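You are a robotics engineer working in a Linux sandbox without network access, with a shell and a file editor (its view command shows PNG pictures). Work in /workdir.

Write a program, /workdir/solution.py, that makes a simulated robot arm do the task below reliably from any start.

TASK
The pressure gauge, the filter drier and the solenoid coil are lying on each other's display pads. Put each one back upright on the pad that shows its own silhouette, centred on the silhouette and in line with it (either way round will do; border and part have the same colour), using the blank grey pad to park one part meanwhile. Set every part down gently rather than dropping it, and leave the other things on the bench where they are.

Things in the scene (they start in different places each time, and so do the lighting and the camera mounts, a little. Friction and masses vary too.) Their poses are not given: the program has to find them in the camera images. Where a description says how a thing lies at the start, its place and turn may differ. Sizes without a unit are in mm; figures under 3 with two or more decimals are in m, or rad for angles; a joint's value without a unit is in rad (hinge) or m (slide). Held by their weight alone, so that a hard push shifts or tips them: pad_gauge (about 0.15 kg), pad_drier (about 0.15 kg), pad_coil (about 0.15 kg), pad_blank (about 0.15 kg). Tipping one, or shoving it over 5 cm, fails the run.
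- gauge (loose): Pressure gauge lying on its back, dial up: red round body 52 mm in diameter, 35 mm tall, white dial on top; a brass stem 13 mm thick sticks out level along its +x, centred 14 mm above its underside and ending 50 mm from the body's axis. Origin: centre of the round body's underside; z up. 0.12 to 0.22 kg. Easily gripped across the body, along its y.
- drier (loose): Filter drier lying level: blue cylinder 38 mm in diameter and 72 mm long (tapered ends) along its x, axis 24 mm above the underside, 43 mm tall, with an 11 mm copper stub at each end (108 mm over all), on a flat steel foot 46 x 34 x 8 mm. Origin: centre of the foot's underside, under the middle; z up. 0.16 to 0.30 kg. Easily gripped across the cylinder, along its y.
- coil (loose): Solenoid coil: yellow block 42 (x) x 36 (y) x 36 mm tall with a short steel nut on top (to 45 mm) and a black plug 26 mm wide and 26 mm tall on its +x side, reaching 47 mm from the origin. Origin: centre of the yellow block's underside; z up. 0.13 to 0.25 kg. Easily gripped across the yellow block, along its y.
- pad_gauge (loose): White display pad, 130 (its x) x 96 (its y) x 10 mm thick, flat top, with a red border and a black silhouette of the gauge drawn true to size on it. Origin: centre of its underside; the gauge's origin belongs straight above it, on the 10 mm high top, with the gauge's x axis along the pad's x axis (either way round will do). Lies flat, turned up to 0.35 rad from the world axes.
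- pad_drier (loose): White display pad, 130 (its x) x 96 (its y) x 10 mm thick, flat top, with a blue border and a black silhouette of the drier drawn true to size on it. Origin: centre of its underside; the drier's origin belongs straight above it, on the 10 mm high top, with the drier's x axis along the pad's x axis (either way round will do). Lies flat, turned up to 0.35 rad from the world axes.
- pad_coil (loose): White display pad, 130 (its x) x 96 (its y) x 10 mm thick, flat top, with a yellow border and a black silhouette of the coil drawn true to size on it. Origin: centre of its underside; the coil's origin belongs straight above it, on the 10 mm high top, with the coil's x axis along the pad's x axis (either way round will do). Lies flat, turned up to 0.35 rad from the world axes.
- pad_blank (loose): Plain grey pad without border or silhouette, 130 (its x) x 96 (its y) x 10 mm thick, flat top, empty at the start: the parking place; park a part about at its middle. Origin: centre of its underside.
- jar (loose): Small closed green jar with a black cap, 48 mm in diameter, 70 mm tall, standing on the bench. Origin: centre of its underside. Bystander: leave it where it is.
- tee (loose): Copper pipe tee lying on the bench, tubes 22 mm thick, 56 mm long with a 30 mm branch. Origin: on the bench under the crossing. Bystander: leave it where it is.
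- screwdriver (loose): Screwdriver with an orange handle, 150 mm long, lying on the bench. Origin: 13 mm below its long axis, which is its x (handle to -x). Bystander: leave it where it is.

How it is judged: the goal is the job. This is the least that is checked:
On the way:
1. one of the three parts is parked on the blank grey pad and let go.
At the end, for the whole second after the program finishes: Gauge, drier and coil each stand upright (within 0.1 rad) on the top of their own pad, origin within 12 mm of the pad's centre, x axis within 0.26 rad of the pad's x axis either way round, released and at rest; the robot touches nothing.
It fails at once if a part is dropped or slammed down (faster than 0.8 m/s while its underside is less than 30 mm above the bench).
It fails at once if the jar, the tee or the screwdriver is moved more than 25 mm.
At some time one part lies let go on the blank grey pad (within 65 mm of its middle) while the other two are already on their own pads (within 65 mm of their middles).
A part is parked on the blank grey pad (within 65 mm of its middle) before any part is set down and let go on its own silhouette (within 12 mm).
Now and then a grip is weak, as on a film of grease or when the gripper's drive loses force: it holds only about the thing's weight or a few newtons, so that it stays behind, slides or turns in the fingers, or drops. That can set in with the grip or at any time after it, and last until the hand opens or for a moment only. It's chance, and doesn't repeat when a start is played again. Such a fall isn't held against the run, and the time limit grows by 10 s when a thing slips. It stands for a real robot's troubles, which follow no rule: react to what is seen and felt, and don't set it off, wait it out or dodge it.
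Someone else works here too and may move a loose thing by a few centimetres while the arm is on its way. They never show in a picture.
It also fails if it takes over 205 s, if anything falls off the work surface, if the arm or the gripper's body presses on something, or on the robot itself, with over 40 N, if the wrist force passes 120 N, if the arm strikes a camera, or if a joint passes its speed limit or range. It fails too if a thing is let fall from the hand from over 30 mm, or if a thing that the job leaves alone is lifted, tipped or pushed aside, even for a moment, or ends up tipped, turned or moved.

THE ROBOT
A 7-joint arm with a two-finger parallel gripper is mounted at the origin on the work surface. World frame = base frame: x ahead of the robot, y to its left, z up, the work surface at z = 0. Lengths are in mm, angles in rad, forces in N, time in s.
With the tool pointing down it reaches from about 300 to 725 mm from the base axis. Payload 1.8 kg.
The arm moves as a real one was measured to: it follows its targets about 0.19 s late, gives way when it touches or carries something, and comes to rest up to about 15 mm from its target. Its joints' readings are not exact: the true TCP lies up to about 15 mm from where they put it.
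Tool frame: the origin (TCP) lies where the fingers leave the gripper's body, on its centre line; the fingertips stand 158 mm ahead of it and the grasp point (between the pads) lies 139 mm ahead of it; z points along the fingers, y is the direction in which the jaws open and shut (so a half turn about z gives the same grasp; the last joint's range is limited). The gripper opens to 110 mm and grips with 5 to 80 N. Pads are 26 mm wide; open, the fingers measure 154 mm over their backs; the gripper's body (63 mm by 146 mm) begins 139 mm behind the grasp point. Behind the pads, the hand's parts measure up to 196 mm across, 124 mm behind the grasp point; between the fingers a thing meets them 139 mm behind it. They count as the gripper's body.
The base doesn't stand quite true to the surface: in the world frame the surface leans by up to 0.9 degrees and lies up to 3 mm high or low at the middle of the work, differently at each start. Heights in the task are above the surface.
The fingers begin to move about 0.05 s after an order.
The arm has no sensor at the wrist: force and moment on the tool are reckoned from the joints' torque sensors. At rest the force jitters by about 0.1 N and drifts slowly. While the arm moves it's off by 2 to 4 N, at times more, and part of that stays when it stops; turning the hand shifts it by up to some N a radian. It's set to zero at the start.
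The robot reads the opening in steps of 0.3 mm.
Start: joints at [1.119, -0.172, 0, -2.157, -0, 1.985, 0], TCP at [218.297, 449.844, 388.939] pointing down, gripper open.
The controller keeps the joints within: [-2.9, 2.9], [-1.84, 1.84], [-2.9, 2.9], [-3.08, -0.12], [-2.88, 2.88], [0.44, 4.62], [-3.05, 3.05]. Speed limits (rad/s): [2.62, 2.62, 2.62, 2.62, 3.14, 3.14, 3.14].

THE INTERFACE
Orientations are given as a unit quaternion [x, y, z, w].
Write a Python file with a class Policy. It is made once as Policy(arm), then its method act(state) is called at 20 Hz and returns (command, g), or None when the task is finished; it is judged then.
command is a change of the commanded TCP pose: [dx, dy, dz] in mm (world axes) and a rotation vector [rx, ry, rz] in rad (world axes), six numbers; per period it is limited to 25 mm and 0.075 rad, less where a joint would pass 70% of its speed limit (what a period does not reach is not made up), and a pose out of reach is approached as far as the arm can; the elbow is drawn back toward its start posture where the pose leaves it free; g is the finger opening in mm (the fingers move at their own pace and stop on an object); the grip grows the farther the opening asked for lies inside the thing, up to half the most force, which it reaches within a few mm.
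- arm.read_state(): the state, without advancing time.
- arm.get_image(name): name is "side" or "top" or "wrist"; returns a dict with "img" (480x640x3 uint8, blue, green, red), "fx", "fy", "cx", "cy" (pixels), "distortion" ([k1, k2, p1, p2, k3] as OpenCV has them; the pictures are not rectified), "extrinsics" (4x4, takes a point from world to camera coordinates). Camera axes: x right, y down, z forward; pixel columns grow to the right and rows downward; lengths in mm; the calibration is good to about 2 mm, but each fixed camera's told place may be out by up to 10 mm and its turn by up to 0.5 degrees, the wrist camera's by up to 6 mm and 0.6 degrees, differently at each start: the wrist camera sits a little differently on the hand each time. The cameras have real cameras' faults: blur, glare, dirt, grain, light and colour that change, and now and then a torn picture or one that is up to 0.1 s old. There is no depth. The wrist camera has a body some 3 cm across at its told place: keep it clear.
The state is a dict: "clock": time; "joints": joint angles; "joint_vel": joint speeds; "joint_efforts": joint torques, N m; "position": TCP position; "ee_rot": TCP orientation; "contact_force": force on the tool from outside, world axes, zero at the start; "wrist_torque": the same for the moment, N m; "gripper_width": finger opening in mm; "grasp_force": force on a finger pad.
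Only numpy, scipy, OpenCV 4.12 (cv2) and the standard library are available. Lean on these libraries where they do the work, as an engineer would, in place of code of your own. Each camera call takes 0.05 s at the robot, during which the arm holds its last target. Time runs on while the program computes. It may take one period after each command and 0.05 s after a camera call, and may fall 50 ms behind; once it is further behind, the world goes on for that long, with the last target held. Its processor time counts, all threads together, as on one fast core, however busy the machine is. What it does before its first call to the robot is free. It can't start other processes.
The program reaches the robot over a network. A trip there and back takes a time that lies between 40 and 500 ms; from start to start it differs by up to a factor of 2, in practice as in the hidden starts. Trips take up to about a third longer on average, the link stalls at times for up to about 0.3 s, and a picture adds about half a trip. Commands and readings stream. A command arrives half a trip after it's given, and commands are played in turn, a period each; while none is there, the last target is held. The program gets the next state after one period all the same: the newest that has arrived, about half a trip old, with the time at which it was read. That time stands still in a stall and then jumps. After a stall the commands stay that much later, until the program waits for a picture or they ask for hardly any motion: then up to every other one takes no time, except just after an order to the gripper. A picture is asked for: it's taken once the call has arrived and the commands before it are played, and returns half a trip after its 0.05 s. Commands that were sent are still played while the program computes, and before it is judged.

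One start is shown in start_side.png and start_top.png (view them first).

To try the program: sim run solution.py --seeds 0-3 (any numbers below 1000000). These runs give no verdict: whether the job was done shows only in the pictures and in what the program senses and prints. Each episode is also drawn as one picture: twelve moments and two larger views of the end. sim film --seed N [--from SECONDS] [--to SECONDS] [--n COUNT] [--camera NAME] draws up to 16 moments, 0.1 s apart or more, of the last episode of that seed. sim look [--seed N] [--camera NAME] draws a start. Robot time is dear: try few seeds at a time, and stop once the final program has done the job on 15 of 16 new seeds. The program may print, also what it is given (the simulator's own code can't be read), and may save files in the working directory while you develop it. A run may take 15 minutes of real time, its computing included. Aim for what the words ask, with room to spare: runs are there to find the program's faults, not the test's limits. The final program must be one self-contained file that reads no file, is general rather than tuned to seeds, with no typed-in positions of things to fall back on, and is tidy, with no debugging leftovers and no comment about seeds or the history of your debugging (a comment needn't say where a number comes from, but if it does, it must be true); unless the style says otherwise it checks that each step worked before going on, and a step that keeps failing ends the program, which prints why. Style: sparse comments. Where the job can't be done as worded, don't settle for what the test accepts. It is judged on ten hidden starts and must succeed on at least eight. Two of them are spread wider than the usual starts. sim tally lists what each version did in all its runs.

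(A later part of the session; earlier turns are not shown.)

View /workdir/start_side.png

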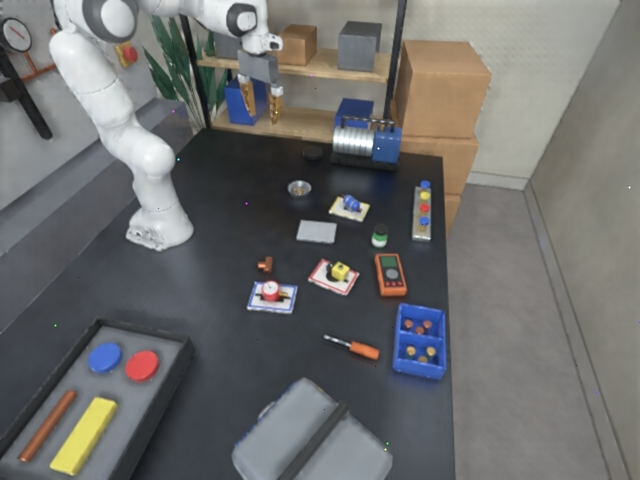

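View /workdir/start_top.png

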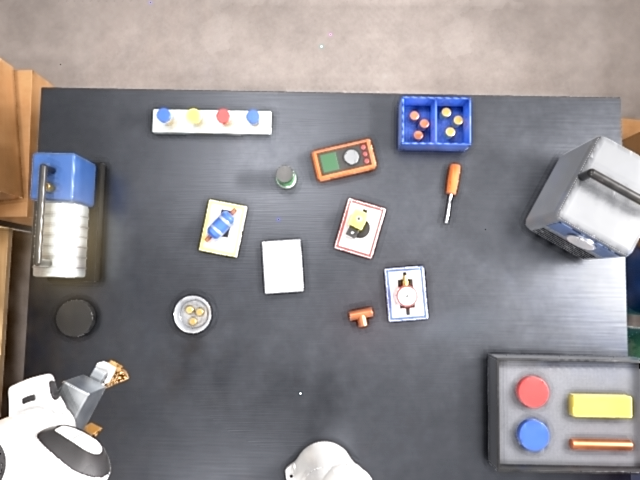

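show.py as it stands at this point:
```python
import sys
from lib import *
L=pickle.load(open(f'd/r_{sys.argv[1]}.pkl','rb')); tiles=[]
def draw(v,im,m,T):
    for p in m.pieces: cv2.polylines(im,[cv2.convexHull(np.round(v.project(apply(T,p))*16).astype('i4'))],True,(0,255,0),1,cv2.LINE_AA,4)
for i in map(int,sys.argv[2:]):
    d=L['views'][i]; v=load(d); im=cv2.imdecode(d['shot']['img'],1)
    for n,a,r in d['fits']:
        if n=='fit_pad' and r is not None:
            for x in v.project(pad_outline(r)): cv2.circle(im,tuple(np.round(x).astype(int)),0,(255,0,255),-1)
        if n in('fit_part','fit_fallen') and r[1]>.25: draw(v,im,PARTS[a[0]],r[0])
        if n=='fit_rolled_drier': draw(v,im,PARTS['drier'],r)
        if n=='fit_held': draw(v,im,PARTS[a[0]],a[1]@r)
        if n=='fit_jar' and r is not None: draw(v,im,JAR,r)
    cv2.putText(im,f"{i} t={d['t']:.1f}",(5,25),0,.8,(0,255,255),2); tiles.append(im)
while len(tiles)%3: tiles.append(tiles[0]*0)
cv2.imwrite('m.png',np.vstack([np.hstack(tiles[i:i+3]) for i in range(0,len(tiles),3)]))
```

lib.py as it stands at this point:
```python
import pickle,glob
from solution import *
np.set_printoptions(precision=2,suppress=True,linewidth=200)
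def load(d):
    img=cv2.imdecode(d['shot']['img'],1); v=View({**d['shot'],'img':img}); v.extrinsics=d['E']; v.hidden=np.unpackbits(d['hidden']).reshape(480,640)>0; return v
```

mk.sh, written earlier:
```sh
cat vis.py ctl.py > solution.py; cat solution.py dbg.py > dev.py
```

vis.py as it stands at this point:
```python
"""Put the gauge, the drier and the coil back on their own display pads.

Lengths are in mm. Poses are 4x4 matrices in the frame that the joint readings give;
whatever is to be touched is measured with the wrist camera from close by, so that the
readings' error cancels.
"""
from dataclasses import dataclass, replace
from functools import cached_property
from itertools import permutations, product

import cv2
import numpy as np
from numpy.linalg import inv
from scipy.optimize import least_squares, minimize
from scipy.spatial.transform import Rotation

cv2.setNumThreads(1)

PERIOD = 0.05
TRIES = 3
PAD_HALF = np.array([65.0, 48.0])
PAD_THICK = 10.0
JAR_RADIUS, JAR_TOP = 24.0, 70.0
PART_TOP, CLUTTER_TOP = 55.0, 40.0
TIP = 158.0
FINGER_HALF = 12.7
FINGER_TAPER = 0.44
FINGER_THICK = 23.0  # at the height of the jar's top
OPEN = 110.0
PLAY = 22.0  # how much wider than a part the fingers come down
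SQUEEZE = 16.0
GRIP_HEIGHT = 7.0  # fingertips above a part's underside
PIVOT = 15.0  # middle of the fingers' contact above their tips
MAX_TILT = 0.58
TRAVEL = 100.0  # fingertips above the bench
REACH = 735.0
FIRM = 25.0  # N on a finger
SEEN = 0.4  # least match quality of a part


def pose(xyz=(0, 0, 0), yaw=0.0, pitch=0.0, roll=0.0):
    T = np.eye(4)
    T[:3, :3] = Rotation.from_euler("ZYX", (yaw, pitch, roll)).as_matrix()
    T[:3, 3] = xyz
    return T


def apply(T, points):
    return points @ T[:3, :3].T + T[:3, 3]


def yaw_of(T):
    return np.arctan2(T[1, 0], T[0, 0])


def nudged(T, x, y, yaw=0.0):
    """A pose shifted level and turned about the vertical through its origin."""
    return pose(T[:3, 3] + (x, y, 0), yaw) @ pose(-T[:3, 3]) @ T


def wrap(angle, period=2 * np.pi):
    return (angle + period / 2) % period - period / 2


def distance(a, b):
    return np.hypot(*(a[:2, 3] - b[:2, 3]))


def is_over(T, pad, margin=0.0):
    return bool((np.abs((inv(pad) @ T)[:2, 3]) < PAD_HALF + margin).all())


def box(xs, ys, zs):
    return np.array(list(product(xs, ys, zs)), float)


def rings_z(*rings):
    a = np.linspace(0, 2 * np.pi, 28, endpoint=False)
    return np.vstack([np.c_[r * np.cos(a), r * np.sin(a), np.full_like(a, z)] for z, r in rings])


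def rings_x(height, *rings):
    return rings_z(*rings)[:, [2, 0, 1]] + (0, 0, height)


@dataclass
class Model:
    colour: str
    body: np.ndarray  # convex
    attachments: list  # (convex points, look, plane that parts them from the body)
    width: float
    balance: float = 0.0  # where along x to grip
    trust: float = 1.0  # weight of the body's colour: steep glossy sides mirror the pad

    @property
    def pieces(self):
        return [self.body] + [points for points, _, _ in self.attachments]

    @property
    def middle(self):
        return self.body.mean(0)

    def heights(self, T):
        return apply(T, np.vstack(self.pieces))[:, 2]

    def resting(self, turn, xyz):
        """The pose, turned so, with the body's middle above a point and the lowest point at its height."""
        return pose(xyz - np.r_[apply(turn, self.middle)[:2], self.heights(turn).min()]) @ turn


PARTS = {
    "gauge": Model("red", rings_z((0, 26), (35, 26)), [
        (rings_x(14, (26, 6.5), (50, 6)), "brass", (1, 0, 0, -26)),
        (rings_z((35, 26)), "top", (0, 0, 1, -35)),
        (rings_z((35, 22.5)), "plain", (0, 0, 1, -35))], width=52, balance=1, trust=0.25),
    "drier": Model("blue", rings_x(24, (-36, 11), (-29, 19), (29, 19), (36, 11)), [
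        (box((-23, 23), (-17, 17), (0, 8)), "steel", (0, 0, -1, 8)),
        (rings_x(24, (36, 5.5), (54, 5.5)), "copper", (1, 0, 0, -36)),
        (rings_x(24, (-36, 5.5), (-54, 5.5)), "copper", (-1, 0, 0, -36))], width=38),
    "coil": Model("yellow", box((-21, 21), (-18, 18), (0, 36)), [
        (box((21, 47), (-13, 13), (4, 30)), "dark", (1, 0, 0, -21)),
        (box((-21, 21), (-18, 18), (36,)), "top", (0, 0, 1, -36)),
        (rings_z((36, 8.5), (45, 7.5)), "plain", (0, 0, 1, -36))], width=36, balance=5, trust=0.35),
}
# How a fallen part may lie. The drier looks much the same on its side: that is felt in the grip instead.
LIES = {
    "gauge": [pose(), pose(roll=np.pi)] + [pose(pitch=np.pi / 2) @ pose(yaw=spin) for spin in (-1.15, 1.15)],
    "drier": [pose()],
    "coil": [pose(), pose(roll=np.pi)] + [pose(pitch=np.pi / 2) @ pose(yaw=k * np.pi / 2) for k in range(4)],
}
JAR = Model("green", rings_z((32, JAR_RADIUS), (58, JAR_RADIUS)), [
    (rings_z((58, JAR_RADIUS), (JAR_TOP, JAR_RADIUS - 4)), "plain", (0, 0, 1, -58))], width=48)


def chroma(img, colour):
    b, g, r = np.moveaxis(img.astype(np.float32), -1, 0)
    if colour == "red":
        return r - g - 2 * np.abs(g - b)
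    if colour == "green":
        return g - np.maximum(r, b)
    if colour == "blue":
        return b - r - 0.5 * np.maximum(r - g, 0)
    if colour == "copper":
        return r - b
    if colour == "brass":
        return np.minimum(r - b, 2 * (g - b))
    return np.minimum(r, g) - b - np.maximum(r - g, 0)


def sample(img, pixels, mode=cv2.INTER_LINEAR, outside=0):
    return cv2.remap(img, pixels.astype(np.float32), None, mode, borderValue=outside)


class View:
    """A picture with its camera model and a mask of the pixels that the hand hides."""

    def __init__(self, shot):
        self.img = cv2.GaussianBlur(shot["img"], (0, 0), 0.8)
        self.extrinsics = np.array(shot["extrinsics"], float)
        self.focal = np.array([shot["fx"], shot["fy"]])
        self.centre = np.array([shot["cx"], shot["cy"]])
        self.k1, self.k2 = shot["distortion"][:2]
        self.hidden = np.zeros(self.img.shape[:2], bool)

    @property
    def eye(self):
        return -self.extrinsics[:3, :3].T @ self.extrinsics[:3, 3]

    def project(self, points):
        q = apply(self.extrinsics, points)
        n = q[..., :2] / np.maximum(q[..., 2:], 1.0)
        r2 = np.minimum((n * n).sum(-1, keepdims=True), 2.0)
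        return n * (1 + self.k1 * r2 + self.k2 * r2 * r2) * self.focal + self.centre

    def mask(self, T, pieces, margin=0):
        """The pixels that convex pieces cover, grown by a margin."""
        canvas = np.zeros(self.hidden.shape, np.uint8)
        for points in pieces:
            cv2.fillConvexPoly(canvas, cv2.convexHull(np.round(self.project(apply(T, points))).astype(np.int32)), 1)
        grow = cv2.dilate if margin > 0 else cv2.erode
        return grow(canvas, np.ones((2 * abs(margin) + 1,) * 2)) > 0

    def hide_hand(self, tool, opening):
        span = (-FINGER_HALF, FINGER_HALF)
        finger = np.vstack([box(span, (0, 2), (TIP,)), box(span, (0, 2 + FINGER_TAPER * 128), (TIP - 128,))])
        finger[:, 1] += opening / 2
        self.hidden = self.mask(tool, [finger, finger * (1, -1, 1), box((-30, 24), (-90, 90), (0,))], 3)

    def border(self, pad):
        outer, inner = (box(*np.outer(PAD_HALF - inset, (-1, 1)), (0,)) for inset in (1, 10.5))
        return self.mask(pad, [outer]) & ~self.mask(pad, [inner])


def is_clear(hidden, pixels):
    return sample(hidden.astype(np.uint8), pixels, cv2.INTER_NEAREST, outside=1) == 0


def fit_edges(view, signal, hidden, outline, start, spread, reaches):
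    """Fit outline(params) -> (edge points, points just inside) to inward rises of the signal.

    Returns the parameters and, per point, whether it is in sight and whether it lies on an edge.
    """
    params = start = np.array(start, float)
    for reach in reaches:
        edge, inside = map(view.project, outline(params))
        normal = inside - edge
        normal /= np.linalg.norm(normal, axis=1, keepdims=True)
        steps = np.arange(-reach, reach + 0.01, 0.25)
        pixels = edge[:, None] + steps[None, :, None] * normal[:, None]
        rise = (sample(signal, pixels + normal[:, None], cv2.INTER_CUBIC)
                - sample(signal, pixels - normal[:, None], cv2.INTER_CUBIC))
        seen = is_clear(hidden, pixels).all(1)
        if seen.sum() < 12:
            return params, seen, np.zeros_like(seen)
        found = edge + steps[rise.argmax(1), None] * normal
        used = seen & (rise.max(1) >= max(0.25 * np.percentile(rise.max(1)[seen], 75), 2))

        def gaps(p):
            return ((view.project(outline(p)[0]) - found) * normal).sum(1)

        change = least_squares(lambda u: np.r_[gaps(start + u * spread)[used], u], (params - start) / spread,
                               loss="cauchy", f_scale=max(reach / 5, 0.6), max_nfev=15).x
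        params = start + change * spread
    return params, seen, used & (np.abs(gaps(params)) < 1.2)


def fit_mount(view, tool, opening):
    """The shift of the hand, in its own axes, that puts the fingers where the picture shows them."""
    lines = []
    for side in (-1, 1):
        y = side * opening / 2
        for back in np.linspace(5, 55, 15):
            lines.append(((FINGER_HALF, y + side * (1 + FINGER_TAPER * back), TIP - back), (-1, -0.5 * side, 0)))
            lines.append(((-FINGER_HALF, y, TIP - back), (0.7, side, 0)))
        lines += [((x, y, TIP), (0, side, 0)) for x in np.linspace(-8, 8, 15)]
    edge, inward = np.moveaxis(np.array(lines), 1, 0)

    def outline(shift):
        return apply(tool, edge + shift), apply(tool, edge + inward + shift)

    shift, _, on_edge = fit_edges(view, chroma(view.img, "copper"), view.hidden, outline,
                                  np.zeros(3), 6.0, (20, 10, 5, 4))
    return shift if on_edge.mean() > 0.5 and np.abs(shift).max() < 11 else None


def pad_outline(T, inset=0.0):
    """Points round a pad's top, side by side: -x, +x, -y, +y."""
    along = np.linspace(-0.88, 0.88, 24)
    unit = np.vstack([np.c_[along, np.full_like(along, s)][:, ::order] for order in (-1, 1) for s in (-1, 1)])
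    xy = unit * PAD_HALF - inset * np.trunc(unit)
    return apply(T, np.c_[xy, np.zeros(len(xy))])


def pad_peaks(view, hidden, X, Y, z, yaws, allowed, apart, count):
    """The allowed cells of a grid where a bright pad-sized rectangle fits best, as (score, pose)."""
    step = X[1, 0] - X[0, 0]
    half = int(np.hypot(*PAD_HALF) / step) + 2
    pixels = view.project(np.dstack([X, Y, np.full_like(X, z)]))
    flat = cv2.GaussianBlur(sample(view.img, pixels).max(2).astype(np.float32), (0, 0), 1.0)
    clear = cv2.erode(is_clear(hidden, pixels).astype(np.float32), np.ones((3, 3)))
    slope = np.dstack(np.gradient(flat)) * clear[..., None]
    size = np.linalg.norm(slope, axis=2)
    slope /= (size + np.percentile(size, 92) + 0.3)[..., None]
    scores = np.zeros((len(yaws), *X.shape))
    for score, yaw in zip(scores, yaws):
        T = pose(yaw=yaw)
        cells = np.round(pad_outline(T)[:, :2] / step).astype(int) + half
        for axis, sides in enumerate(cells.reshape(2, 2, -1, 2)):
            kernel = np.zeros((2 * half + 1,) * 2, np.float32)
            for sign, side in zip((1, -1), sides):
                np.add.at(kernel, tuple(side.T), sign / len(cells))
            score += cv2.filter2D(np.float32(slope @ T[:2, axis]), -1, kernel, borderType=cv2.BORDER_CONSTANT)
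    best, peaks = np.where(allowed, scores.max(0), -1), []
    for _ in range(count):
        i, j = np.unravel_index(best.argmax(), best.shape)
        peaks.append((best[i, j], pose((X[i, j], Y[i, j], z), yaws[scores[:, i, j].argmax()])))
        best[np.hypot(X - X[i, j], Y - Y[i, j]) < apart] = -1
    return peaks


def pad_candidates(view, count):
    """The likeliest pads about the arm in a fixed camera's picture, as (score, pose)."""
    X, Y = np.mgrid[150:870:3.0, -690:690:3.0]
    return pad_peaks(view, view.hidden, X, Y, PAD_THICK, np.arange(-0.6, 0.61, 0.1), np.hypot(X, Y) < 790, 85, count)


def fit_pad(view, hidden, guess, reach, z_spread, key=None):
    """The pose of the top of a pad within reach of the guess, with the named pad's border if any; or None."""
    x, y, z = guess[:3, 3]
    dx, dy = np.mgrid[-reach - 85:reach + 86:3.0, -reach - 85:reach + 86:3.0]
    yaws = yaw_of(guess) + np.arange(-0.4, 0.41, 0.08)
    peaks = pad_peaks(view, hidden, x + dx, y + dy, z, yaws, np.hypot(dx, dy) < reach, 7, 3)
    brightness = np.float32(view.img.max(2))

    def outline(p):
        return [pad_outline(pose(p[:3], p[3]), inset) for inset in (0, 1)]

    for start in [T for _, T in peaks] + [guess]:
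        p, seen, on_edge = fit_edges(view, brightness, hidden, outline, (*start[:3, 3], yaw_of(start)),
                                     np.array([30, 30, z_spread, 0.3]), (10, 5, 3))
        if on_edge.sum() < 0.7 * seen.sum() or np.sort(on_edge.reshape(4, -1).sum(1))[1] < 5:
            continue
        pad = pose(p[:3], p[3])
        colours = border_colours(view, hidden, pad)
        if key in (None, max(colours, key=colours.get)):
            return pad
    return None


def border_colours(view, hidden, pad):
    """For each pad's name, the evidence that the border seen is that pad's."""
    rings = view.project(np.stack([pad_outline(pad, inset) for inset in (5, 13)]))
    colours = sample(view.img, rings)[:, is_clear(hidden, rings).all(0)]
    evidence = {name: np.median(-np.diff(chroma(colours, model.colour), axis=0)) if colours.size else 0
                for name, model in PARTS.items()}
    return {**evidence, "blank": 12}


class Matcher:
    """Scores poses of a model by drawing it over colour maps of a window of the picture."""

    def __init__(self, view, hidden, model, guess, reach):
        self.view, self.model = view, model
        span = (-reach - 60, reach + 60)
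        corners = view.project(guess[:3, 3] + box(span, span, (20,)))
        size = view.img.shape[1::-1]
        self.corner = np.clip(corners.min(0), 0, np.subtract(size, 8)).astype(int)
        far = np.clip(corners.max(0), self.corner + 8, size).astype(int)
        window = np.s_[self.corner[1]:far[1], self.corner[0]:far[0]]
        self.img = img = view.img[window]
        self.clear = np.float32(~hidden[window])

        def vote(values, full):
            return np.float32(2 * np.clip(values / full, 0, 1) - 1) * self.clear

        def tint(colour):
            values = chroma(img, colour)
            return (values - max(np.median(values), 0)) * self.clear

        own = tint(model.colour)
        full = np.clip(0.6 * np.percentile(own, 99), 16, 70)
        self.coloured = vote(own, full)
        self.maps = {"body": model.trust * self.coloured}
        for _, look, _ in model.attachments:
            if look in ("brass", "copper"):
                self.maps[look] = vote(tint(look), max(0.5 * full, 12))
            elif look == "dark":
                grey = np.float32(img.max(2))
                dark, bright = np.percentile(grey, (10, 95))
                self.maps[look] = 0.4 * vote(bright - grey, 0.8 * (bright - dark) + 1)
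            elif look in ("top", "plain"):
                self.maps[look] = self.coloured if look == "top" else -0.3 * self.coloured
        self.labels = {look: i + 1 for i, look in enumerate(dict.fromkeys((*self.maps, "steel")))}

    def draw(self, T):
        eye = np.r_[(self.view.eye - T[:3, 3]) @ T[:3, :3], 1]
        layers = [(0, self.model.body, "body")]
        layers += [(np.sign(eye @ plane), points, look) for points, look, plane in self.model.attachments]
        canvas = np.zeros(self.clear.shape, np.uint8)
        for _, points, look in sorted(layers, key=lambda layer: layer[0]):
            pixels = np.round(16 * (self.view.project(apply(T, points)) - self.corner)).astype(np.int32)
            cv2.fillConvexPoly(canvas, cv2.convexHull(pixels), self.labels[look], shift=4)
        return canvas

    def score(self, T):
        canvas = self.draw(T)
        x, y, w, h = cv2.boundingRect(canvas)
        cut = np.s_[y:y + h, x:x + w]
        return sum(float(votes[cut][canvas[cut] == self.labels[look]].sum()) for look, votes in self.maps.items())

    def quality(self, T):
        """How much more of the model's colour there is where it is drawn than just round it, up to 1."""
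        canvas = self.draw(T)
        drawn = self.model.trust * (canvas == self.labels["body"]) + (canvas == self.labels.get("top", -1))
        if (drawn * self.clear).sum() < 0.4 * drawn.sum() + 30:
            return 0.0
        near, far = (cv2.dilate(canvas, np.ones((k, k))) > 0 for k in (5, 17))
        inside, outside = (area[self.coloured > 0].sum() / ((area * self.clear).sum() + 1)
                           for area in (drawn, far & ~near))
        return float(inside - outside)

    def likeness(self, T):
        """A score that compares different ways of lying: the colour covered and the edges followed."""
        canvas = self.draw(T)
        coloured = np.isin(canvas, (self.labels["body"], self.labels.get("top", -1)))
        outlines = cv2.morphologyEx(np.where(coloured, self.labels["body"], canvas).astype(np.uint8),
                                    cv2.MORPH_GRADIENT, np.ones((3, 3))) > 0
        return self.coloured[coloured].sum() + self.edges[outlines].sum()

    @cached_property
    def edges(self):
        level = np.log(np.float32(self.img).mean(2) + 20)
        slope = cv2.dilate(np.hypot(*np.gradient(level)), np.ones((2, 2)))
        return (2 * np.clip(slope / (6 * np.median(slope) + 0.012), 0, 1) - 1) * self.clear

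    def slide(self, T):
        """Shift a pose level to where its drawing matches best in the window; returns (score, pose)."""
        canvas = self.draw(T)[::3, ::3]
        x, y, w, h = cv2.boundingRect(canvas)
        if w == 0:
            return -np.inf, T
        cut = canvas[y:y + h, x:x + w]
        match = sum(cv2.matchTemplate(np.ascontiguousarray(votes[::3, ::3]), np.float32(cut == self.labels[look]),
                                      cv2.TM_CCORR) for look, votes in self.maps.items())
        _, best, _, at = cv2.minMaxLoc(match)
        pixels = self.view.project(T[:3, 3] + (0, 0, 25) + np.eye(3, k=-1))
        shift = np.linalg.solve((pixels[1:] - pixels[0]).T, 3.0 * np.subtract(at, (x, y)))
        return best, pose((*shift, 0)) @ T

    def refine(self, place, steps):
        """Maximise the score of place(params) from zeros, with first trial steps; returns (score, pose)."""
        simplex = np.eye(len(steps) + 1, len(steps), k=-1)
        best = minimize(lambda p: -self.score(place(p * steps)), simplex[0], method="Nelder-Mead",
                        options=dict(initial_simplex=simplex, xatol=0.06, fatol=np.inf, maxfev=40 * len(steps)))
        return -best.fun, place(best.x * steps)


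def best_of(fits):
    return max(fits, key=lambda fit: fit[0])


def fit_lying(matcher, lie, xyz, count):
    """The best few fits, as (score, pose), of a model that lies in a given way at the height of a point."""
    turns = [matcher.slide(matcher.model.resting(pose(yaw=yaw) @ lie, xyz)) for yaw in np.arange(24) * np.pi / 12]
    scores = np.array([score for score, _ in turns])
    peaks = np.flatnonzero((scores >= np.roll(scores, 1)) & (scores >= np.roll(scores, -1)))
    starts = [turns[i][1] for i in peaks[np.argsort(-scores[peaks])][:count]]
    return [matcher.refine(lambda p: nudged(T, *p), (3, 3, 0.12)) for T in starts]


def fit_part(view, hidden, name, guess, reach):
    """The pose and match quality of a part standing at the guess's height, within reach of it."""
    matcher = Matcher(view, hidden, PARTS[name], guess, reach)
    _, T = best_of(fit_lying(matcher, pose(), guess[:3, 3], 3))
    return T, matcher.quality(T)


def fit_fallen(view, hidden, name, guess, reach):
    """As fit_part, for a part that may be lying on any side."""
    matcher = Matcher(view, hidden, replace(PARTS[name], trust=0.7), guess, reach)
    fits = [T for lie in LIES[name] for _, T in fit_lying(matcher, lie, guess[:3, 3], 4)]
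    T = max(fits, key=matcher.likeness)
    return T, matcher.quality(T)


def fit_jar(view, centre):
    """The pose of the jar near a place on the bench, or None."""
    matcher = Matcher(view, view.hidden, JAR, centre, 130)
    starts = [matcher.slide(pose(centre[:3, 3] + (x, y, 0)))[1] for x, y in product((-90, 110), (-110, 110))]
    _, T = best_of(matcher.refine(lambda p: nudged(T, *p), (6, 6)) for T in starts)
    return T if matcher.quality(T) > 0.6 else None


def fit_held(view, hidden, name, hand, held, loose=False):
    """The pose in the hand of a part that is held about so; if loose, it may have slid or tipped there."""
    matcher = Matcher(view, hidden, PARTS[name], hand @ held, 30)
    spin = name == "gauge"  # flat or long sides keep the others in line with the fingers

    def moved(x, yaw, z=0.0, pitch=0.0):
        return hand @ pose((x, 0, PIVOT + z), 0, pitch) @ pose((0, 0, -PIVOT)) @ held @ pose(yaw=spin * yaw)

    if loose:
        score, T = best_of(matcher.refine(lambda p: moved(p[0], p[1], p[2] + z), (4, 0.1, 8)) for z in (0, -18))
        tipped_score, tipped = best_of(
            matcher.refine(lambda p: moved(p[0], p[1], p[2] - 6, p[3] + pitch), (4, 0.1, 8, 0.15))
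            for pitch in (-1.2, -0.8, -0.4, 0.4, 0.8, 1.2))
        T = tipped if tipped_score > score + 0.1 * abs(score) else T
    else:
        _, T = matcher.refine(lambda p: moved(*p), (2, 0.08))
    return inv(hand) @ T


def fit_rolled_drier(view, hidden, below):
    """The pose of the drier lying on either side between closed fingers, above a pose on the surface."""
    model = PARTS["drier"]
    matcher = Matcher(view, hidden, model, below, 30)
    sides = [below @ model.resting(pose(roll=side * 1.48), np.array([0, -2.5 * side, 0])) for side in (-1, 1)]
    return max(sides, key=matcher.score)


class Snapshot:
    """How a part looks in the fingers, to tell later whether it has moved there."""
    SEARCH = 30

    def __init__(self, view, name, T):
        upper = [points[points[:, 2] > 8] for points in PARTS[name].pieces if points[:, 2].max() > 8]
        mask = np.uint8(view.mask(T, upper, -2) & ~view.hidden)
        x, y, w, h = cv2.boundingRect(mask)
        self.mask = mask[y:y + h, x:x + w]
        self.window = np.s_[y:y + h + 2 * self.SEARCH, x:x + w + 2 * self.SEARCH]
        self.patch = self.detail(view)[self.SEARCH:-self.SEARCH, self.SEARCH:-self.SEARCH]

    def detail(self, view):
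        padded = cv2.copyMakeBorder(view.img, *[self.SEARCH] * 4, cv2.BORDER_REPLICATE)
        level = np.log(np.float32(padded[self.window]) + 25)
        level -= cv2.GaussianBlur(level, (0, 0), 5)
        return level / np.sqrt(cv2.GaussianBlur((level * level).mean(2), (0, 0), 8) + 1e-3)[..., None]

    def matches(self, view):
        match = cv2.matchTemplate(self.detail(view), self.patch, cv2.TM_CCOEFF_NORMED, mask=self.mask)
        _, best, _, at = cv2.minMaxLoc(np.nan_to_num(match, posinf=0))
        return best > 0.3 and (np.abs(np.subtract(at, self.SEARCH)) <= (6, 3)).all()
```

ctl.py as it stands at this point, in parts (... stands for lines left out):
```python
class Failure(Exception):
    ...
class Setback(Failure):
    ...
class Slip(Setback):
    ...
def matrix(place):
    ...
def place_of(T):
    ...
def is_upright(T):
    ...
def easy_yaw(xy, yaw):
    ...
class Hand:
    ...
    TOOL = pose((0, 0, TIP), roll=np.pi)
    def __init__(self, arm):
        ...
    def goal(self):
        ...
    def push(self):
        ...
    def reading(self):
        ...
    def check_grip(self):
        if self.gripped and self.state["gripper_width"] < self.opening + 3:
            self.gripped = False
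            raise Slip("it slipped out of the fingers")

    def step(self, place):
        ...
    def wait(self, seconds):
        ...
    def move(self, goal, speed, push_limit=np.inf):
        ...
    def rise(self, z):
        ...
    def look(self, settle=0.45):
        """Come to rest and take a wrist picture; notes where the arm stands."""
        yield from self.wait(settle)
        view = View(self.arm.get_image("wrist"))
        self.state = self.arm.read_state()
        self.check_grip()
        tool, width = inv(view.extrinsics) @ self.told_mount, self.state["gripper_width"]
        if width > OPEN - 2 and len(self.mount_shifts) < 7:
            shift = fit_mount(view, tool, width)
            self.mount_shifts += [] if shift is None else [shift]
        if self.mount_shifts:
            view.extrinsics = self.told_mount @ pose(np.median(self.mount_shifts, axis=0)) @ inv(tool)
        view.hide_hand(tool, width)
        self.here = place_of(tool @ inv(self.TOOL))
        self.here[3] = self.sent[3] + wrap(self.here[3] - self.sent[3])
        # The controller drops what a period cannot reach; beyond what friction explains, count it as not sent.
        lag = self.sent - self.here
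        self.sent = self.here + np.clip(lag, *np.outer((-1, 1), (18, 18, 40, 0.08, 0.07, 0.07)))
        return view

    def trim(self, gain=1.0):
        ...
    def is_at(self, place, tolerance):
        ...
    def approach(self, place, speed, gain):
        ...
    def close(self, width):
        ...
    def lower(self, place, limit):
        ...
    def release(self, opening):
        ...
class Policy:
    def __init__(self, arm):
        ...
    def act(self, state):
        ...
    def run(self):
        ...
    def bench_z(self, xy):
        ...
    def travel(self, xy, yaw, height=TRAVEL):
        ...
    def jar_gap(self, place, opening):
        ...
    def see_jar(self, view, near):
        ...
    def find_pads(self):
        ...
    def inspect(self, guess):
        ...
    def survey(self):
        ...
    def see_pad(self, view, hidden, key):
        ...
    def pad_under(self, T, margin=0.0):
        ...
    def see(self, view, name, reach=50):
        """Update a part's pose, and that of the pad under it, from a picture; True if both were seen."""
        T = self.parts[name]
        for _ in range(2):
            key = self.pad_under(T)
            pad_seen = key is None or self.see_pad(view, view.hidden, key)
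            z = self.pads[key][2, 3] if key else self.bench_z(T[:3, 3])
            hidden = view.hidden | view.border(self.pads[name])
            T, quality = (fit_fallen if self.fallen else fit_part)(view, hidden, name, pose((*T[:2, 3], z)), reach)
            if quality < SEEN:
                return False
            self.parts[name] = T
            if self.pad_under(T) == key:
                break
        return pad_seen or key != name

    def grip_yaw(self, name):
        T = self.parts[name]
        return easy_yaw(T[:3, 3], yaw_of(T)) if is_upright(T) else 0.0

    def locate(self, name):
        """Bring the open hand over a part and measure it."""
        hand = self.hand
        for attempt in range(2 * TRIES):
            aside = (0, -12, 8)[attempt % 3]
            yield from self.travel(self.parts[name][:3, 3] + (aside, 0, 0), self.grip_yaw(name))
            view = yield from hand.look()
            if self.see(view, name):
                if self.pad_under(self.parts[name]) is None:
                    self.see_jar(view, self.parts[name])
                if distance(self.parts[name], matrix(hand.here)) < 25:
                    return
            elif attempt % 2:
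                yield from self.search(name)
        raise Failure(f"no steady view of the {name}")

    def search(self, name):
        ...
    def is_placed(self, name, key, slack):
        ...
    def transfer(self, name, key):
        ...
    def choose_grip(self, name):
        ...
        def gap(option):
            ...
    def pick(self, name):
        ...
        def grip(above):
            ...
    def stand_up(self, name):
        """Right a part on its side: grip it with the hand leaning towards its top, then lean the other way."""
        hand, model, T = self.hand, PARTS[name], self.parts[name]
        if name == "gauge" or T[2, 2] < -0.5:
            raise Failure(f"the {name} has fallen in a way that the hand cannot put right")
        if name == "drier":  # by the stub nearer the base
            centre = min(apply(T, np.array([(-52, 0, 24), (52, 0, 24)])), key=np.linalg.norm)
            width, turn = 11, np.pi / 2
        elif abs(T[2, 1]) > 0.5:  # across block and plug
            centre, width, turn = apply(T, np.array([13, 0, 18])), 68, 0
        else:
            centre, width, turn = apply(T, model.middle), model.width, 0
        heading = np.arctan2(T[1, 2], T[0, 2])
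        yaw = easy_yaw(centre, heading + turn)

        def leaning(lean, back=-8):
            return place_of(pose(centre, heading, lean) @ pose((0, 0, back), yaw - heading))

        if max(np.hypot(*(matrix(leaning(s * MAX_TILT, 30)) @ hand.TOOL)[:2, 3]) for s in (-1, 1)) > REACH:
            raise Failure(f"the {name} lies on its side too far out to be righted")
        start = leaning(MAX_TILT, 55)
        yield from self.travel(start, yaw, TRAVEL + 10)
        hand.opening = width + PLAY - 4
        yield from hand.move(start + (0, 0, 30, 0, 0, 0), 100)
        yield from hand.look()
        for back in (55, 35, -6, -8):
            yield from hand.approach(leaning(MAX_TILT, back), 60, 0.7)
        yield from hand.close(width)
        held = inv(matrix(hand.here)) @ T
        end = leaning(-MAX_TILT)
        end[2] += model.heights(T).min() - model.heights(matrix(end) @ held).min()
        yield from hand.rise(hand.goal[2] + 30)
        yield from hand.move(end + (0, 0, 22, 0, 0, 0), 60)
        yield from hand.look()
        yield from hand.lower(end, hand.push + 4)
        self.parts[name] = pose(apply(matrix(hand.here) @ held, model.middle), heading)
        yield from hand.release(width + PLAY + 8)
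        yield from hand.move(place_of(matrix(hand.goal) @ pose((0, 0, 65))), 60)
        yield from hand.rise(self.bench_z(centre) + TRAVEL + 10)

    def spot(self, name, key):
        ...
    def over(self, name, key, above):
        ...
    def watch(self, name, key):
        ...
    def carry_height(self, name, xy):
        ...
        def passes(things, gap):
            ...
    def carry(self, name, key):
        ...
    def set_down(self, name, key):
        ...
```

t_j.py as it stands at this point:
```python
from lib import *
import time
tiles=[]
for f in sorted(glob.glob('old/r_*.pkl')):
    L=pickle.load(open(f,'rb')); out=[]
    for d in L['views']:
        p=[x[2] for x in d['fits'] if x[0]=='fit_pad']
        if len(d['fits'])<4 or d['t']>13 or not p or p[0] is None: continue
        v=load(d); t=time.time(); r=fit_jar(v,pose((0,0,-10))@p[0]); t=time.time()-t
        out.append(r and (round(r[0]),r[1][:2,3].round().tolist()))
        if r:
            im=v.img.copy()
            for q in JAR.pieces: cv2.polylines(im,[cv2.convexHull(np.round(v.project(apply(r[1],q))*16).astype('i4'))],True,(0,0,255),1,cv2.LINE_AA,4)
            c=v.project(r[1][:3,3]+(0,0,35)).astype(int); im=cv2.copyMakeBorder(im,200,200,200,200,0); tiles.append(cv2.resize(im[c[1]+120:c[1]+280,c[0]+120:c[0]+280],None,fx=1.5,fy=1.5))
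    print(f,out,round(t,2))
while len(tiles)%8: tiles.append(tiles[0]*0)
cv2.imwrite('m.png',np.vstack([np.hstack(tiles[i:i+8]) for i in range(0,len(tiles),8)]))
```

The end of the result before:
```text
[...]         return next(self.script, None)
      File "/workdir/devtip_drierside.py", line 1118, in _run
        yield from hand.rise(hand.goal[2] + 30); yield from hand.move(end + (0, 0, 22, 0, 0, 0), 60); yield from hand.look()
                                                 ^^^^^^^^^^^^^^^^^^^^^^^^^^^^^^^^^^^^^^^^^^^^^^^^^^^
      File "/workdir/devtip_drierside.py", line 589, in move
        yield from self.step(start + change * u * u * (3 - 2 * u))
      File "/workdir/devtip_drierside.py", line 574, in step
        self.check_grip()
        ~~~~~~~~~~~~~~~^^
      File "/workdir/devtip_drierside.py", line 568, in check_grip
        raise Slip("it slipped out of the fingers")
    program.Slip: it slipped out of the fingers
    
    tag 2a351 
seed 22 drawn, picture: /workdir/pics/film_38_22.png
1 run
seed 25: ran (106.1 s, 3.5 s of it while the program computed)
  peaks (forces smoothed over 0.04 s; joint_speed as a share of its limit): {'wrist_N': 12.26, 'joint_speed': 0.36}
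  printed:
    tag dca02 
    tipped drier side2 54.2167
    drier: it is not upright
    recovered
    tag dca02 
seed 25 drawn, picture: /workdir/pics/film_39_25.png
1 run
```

```bash
cd /workdir; awk '$1>53' d/r_941d9.txt | cut -c1-150; grep fit_fallen d/r_8c24f.txt; awk '$1>53' d/r_dca02.txt | grep -v fit_pad | cut -c1-150 | head -50; python3 show.py 941d9 24 25 26; cp m.png a.png; python3 show.py dca02 29 39 40; python3 -c "
import cv2,numpy as np
cv2.imwrite('m.png',np.vstack([cv2.imread(f) for f in ('a.png','m.png')]))"
```

View /workdir/m.png

```text
 54.33 TIPPED
 54.33 transfer ['coil', 'blank']
 54.33 locate ['coil']
 57.66     fit_mount [ 2.63 -1.49  2.67]
 57.66   look 23 [577.79 212.01  96.72  -0.1   -0.08   0.01] err [ -5.68 -15.82  -6.8   -0.01] F [-2.88 -0.76  0.75] w 109.9 0.0
 57.66     fit_pad [583.16 230.2   13.4   -0.11   0.     0.  ]
 57.66     fit_fallen coil [575.07 239.19  34.4    1.46  -1.57   0.  ] q=0.91
 59.42   look 24 [565.47 228.04  94.18  -0.01  -0.07   0.01] err [  2.4  -11.15  -9.04  -0.01] F [ 0.91 -2.41  0.11] w 109.9 0.0
 59.42     fit_pad [583.12 230.17  13.53  -0.11   0.     0.  ]
 59.42     fit_fallen coil [552.22 306.95  60.53   2.28   1.57   0.  ] q=0.00
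 59.42 search ['coil']
 61.77   look 25 [534.7  224.07 217.22  -0.01  -0.07   0.01] err [ -0.37 -15.12  -5.62  -0.01] F [-0.06  0.35  0.21] w 109.9 0.0
 61.77     fit_pad [586.57 228.26  15.77  -0.11   0.     0.  ]
 61.77     fit_fallen coil [594.69 217.79  36.77  -0.13  -1.57   0.  ] q=0.90
 64.06   look 26 [592.3  201.66  95.3   -0.01  -0.05   0.  ] err [-10.39 -16.12  -8.52  -0.01] F [-2.6  -0.19 -0.04] w 109.9 0.0
 64.06     fit_pad [582.77 229.45  11.47  -0.11   0.     0.  ]
 64.06     fit_fallen coil [579.28 296.02  58.47   3.14   1.57   0.  ] q=0.00
 65.70   look 27 [592.85 202.7   96.05  -0.01  -0.05   0.  ] err [ -1.84 -15.09  -7.66  -0.01] F [-2.21 -0.22  0.64] w 109.9 0.0
 65.70     fit_pad [582.77 229.47  11.39  -0.11   0.     0.  ]
 65.70     fit_fallen coil [545.49 302.61  11.39   2.62   0.     0.  ] q=0.00
 65.70 search ['coil']
 67.93   look 28 [555.59 203.   218.3    0.01  -0.07   0.01] err [  0.9  -14.79  -4.88   0.01] F [-2.09 -1.03  0.61] w 109.9 0.0
 67.93     fit_pad [586.56 227.74  14.32  -0.11   0.     0.  ]
 67.93     fit_fallen coil [579.84 236.72  35.32   1.42  -1.57   0.  ] q=0.92
 70.24   look 29 [560.66 219.75  92.58   0.02  -0.04   0.01] err [ -7.18 -16.97 -10.7    0.02] F [-1.77 -1.35  1.35] w 109.9 0.0
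 70.24     fit_pad [583.13 229.93  13.56  -0.11   0.     0.  ]
 70.24     fit_fallen coil [524.54 315.91  13.56   2.24   0.     0.  ] q=0.00
 72.11   look 30 [578.58 223.09  96.96   0.01  -0.06   0.01] err [ -9.26 -13.64  -6.59   0.01] F [-1.19 -0.37  1.78] w 109.9 0.0
 72.11     fit_pad [583.07 229.82  12.72  -0.11   0.     0.  ]
 72.11     fit_fallen coil [561.95 297.27  59.72   2.02   1.57   0.  ] q=0.00
 72.11 search ['coil']
 74.31   look 31 [540.56 222.78 217.76   0.01  -0.06   0.01] err [  0.72 -13.94  -5.15   0.01] F [0.09 1.38 0.26] w 109.9 0.0
 74.31     fit_pad [586.59 228.09  15.17  -0.11   0.     0.  ]
 74.31     fit_fallen coil [594.85 216.68  36.17  -0.16  -1.57   0.  ] q=0.91
 74.31 FAIL locate no steady view of the coil
 74.31 FAIL transfer no steady view of the coil
 55.46     fit_fallen coil [643.88 232.    29.07   2.97   0.     1.57] q=0.97
 54.22 TIPPED
 54.22 transfer ['drier', 'blank']
 54.22 locate ['drier']
 57.50     fit_mount [-3.08 -3.42  0.38]
 57.50   look 26 [ 552.75 -307.95  100.57    0.03    0.      0.03] err [ 3.93  2.21 -4.65  0.01] F [-1.42  1.68  1.52] w 109.9 0.0
 57.50     fit_fallen drier [ 557.44 -308.91   14.66    0.05    0.      0.  ] q=0.72
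 57.50 pick ['drier']
 58.96   look 27 [ 552.88 -306.45   72.52    0.05   -0.     -0.  ] err [-4.57  2.46  2.86 -0.  ] F [0.21 1.04 3.49] w 60.1 0.0
 58.96     fit_fallen drier [ 557.67 -308.05   14.66    0.07    0.      0.  ] q=0.72
 60.95   look 28 [ 554.73 -307.15   23.32    0.05    0.     -0.01] err [-2.94  0.9   1.66 -0.02] F [-1.89  0.76  2.5 ] w 60.1 0.0
 61.97   look 29 [ 554.89 -307.82   23.37    0.05    0.     -0.01] err [-2.78  0.23  1.7  -0.02] F [-1.91  0.95  2.48] w 41.3 40.0
 61.97     fit_rolled_drier [ 556.61 -286.23   31.4     0.05    0.      1.47]
 62.32 stand_up ['drier']
 66.92   look 30 [ 504.22 -344.24  105.01    0.04    0.01    0.56] err [-3.16 -1.46 -4.87 -0.01] F [-2.29  1.25  1.21] w 29.1 0.0
 68.31   look 31 [ 503.53 -337.83   81.37    0.05    0.01    0.6 ] err [-3.85  4.95  1.49 -0.  ] F [-1.68  1.09  1.09] w 29.1 0.0
 69.62   look 32 [ 511.2  -333.47   65.58    0.05   -0.      0.59] err [ 4.37 -1.63  2.43 -0.  ] F [-1.63  0.92  2.29] w 29.1 0.0
 71.38   look 33 [ 509.98 -311.79   25.86    0.05   -0.01    0.59] err [ 4.27 -2.39 -2.99 -0.  ] F [-0.61  2.14  2.06] w 29.1 0.1
 72.47   look 34 [ 508.26 -309.4    26.84    0.05   -0.01    0.59] err [ 2.62 -1.1  -0.34 -0.  ] F [0.41 0.8  2.01] w 29.1 0.1
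 73.51   look 35 [ 508.08 -309.05   26.63    0.05   -0.01    0.58] err [ 2.44 -0.75 -0.55 -0.  ] F [0.38 0.77 1.97] w 6.8 40.0
 79.17   look 36 [ 508.94 -314.58   48.38    0.06    0.01   -0.56] err [  2.85   2.48 -10.51   0.01] F [-1.5   0.71  0.05] w 6.8 40.0
 81.04   look 37 [ 502.56 -317.76   39.93    0.04    0.01   -0.59] err [-3.53 -0.71  9.04 -0.01] F [-0.89  2.09  3.76] w 6.8 40.0
 82.16   look 38 [ 502.56 -318.54   39.31    0.04    0.     -0.59] err [-3.53 -1.48 13.42 -0.01] F [-0.7   1.99  5.44] w 6.8 40.0
 84.15 locate ['drier']
 87.38   look 39 [ 550.47 -315.95  100.85   -1.5    -0.     -0.03] err [-1.5  -4.69 -4.38  0.02] F [-1.34  1.17  1.91] w 109.9 0.0
 87.38     fit_fallen drier [ 549.74 -317.47   14.26    0.06    0.      0.  ] q=0.79
 87.38 pick ['drier']
 90.42   look 40 [ 547.58 -307.45   73.94    0.02    0.01    0.04] err [-2.16 10.02  4.68 -0.04] F [-0.93  0.02  2.12] w 60.1 0.0
 90.42     fit_fallen drier [ 548.32 -317.97   14.26    0.05    0.      0.  ] q=0.76
 91.78   look 41 [ 551.52 -319.03   69.42    0.05   -0.      0.01] err [ 3.21 -1.06  0.16 -0.  ] F [-1.56  3.19  1.26] w 60.1 0.0
 91.78     fit_fallen drier [ 548.04 -317.7    14.26    0.05    0.      0.  ] q=0.75
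 93.66   look 42 [ 549.12 -318.4    19.7     0.05   -0.      0.  ] err [ 1.09 -0.71 -1.56  0.01] F [-1.78  0.77  2.63] w 60.1 0.0
 94.67   look 43 [ 549.11 -319.02   19.67    0.05    0.     -0.  ] err [ 1.07 -1.32 -1.59  0.01] F [-1.98  1.42  4.33] w 35.1 39.9
 94.67     fit_held drier inhand [-1.14  0.   -5.41 -0.    0.    0.  ]
 94.67 carry ['drier', 'blank']
 96.53   look 44 [ 548.7  -315.45   64.29    0.06    0.     -0.01] err [ 4.   -4.35 -8.32 -0.  ] F [-0.52  0.83 -1.23] w 35.1 39.9
 96.53 set_down ['drier', 'blank']
 97.95   look 45 [ 537.12 -306.94   45.62    0.06    0.02    0.01] err [-8.79  3.8   3.95 -0.  ] F [-1.2   1.82  0.23] w 35.1 39.9
 99.29   look 46 [ 542.48 -308.63   28.3     0.05    0.01    0.  ] err [-3.34  1.81  0.63 -0.01] F [-0.78  1.45  1.2 ] w 35.1 39.9
101.00   look 47 [ 545.57 -309.84   19.63    0.06   -0.     -0.  ] err [-0.04  0.28  5.96 -0.  ] F [-1.7   2.2   2.97] w 34.8 40.1
102.12   look 48 [ 546.17 -310.1    19.56    0.06   -0.     -0.  ] err [ 0.55  0.02 10.89 -0.  ] F [-2.28  2.2   4.95] w 34.8 40.1
102.46 locate ['drier']
104.47   look 49 [ 547.58 -314.19  104.35    0.05   -0.     -0.01] err [ 2.54 -4.03 -0.85 -0.  ] F [0.48 0.19 0.72] w 109.9 0.0
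104.47     fit_part drier [ 545.94 -311.9    14.52    0.06    0.      0.  ] q=0.76
104.47 PLACED ('drier', 'blank') [ 0.82 -0.17  0.   -0.01  0.    0.  ]
```

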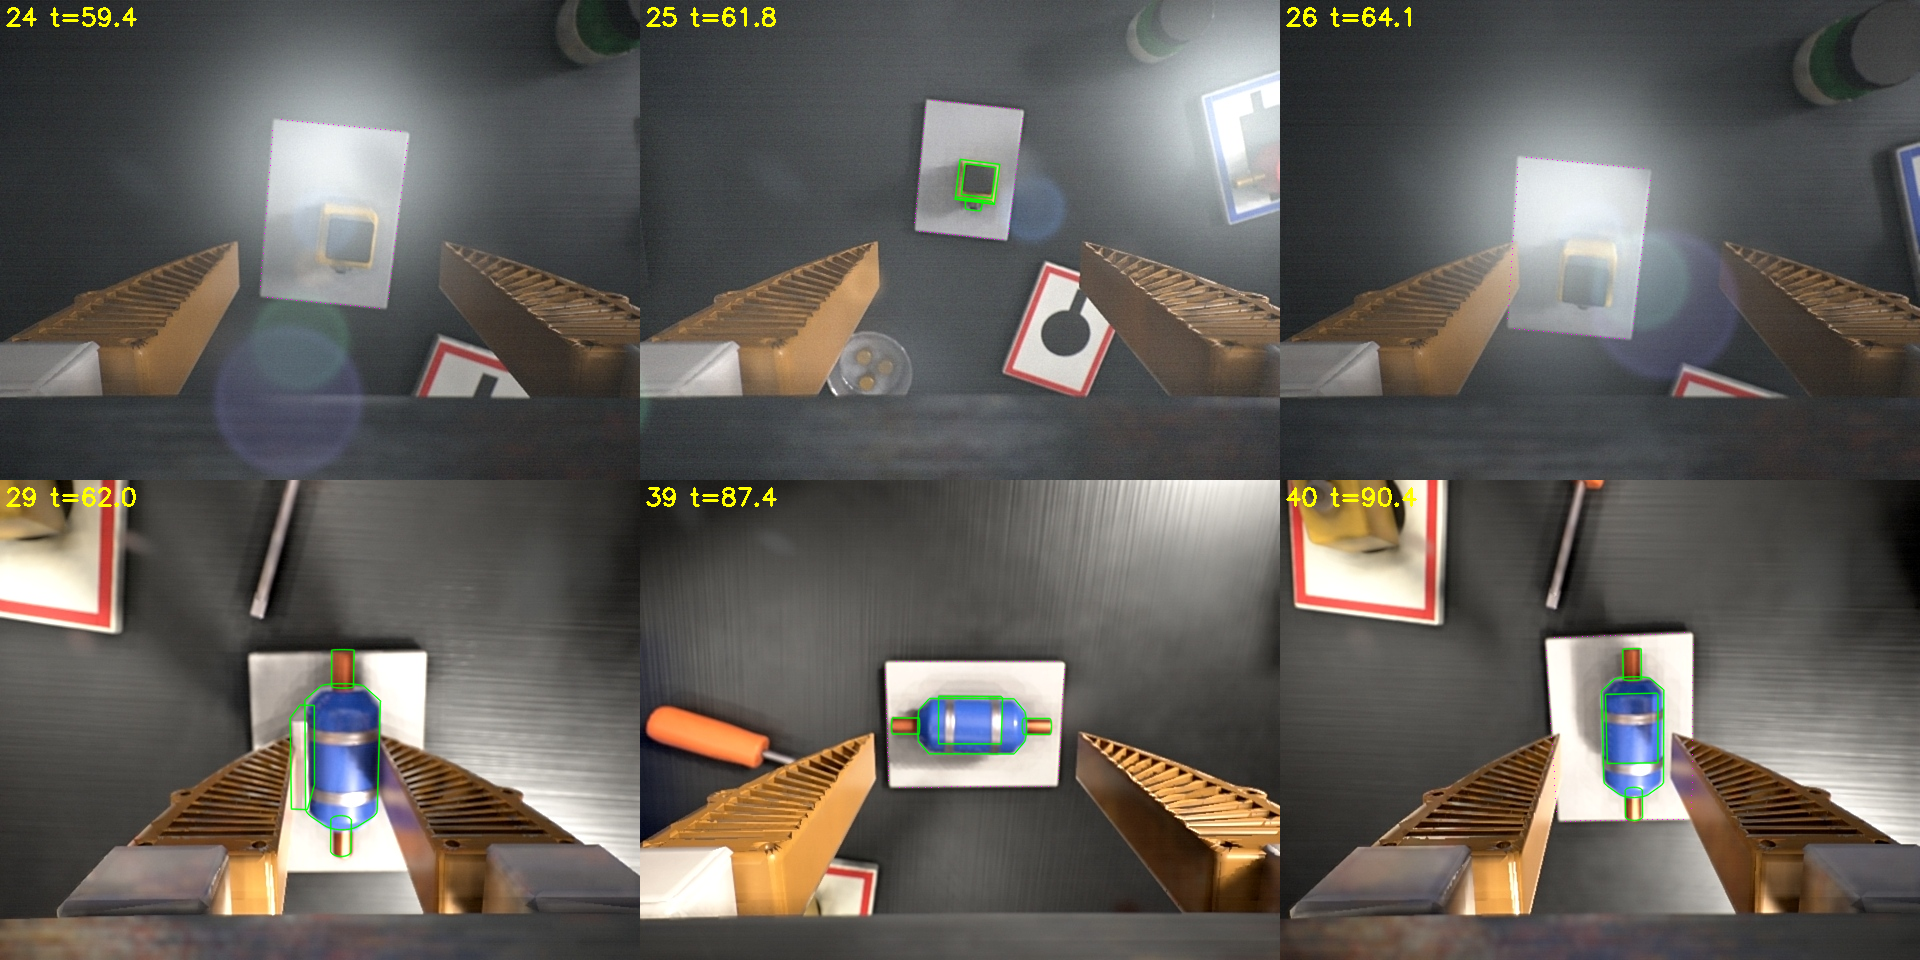

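```bash
cd /workdir; python3 - <<'E'
s=open('vis.py').read()
s=s.replace("- np.maximum(r - g, 0)\n\n","- 0.7 * np.maximum(r - g, 0)\n\n")
s=s.replace('"blank": 12','"blank": 6')
s=s.replace("    trust: float = 1.0","    vivid: float = 14.0  # least strength of its colour, even under glare\n    trust: float = 1.0")
s=s.replace("width=38)","width=38, vivid=50)").replace("99), 16, 70)","99), model.vivid, 70)")
open('vis.py','w').write(s)
s=open('ctl.py').read()
s=s.replace('''< self.opening + 3:''','''< self.opening + 3 and self.state["grasp_force"] < 2:''')
s=s.replace('''        lag = self.sent - self.here
        self.sent = self.here + np.clip(lag, *np.outer((-1, 1), (18, 18, 40, 0.08, 0.07, 0.07)))
''','''        lost = np.abs(self.sent - self.here) > (16, 16, 45, 0.07, 0.055, 0.055)
        self.sent, self.bias = np.where(lost, self.here, self.sent), np.where(lost, 0, self.bias)
''')
s=s.replace("model.middle), heading)","model.middle), yaw)")
s=s.replace('''    def grip_yaw(self, name):''','''    def centre(self, name):
        return pose(apply(self.parts[name], PARTS[name].middle))

    def grip_yaw(self, name):''')
s=s.replace('''        T = self.parts[name]
        for _ in range(2):
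            key = self.pad_under(T)
            pad_seen = key is None or self.see_pad(view, view.hidden, key)
            z = self.pads[key][2, 3] if key else self.bench_z(T[:3, 3])
            hidden = view.hidden | view.border(self.pads[name])
            T, quality = (fit_fallen if self.fallen else fit_part)(view, hidden, name, pose((*T[:2, 3], z)), reach)
''','''        fit = fit_fallen if self.fallen else fit_part
        for _ in range(2):
            key, xy = self.pad_under(self.centre(name)), self.centre(name)[:2, 3]
            pad_seen = key is None or self.see_pad(view, view.hidden, key)
            z = self.pads[key][2, 3] if key else self.bench_z(xy)
            T, quality = fit(view, view.hidden | view.border(self.pads[name]), name, pose((*xy, z)), reach)
''').replace("if self.pad_under(T) == key:","if self.pad_under(self.centre(name)) == key:")
s=s.replace("self.travel(self.parts[name][:3, 3] + (aside, 0, 0)","self.travel(self.centre(name)[:2, 3] + aside").replace("aside = (0, -12, 8)[attempt % 3]","aside = ((0, 0), (-15, 10), (8, -15))[attempt % 3]")
s=s.replace("if distance(self.parts[name], matrix(hand.here)) < 25:","if distance(self.centre(name), matrix(hand.here)) < 30:")
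open('ctl.py','w').write(s)
E
sh mk.sh; cat > t_r.py <<'E'
from lib import *
import collections,sys
from multiprocessing import Pool
def go(f):
    L=pickle.load(open(f,'rb')); out=[]
    for i,d in enumerate(L['views']):
        if 'here' not in d: continue
        p=[x[2] for x in d['fits'] if x[0]=='fit_pad' and x[2] is not None]
        if not p: continue
        v=load(d); c=border_colours(v,v.hidden,p[0]); k=max(c,key=c.get)
        out.append(('border',k,float(c[k] if k!='blank' else -max(list(c.values())[:3])),f,i))
        for n,a,r in d['fits']:
            if n=='fit_part' and r[1]>.5 and is_over(r[0],p[0]):
                T,q=fit_part(v,v.hidden|(v.border(p[0]) if k==a[0] else False),a[0],pose(r[0][:3,3]),50)
                out.append(('q',a[0],q,f,i)); out.append(('d',a[0],-distance(T,r[0]),f,i)); out.append(('yaw',a[0],-abs(wrap(yaw_of(T)-yaw_of(r[0]),np.pi)),f,i))
    return out
if __name__=='__main__':
    fs=[f for f in glob.glob('d/r_*.pkl')+glob.glob('old/r_*.pkl') if not any(t in f for t in('941d9','63470','8c24f'))]
    S=collections.defaultdict(list)
    for o in Pool(4).map(go,fs):
        for x in o: S[x[:2]].append(x[2:])
    for k in sorted(S): print(k,len(S[k]),[(round(a,2),b[-9:-4],c) for a,b,c in sorted(S[k])[:4]])
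E
OMP_NUM_THREADS=1 python3 t_r.py
```

```text
('border', 'blank') 155 [(-4.5, 'd4646', 3), (-4.0, 'e98d7', 18), (-3.0, 'dca02', 40), (-2.5, 'dca02', 41)]
('border', 'coil') 183 [(17.0, 'b221a', 4), (17.0, 'd4646', 13), (19.0, 'd4646', 12), (32.5, 'b221a', 11)]
('border', 'drier') 180 [(21.0, 'd4646', 4), (61.0, 'bf832', 1), (70.0, 'e3854', 39), (72.0, 'e3854', 37)]
('border', 'gauge') 211 [(49.0, 'bf832', 4), (49.0, 'e3854', 21), (49.0, 'e3854', 65), (49.5, 'e3854', 4)]
('d', 'coil') 128 [(np.float64(-104.87), 'd613e', 1), (np.float64(-0.75), 'cef9b', 17), (np.float64(-0.7), 'cef9b', 4), (np.float64(-0.66), 'a29ab', 19)]
('d', 'drier') 134 [(np.float64(-1.08), 'd4646', 12), (np.float64(-0.66), 'e3854', 53), (np.float64(-0.65), '1219f', 44), (np.float64(-0.63), 'd4646', 13)]
('d', 'gauge') 112 [(np.float64(-1.17), 'e3854', 3), (np.float64(-1.08), '6b1fe', 3), (np.float64(-1.08), 'e3854', 48), (np.float64(-0.97), '6b1fe', 23)]
('q', 'coil') 128 [(0.0, 'd613e', 1), (0.72, 'd4646', 7), (0.75, 'd4646', 6), (0.87, 'e98d7', 53)]
('q', 'drier') 134 [(0.52, 'd4646', 3), (0.56, 'd4646', 12), (0.62, 'd4646', 13), (0.65, 'e3854', 31)]
('q', 'gauge') 112 [(0.49, 'e3854', 54), (0.52, 'e3854', 3), (0.53, 'e3854', 48), (0.53, 'e3854', 30)]
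('yaw', 'coil') 128 [(np.float64(-1.3), 'd613e', 1), (np.float64(-0.06), 'cef9b', 4), (np.float64(-0.04), 'e3854', 5), (np.float64(-0.03), '1c38e', 3)]
('yaw', 'drier') 134 [(np.float64(-0.02), 'dca02', 6), (np.float64(-0.02), 'e98d7', 18), (np.float64(-0.02), 'd4646', 12), (np.float64(-0.02), 'e3854', 47)]
('yaw', 'gauge') 112 [(np.float64(-0.61), 'd613e', 1), (np.float64(-0.04), 'bf832', 1), (np.float64(-0.04), 'e3854', 48), (np.float64(-0.04), '6b1fe', 3)]
```

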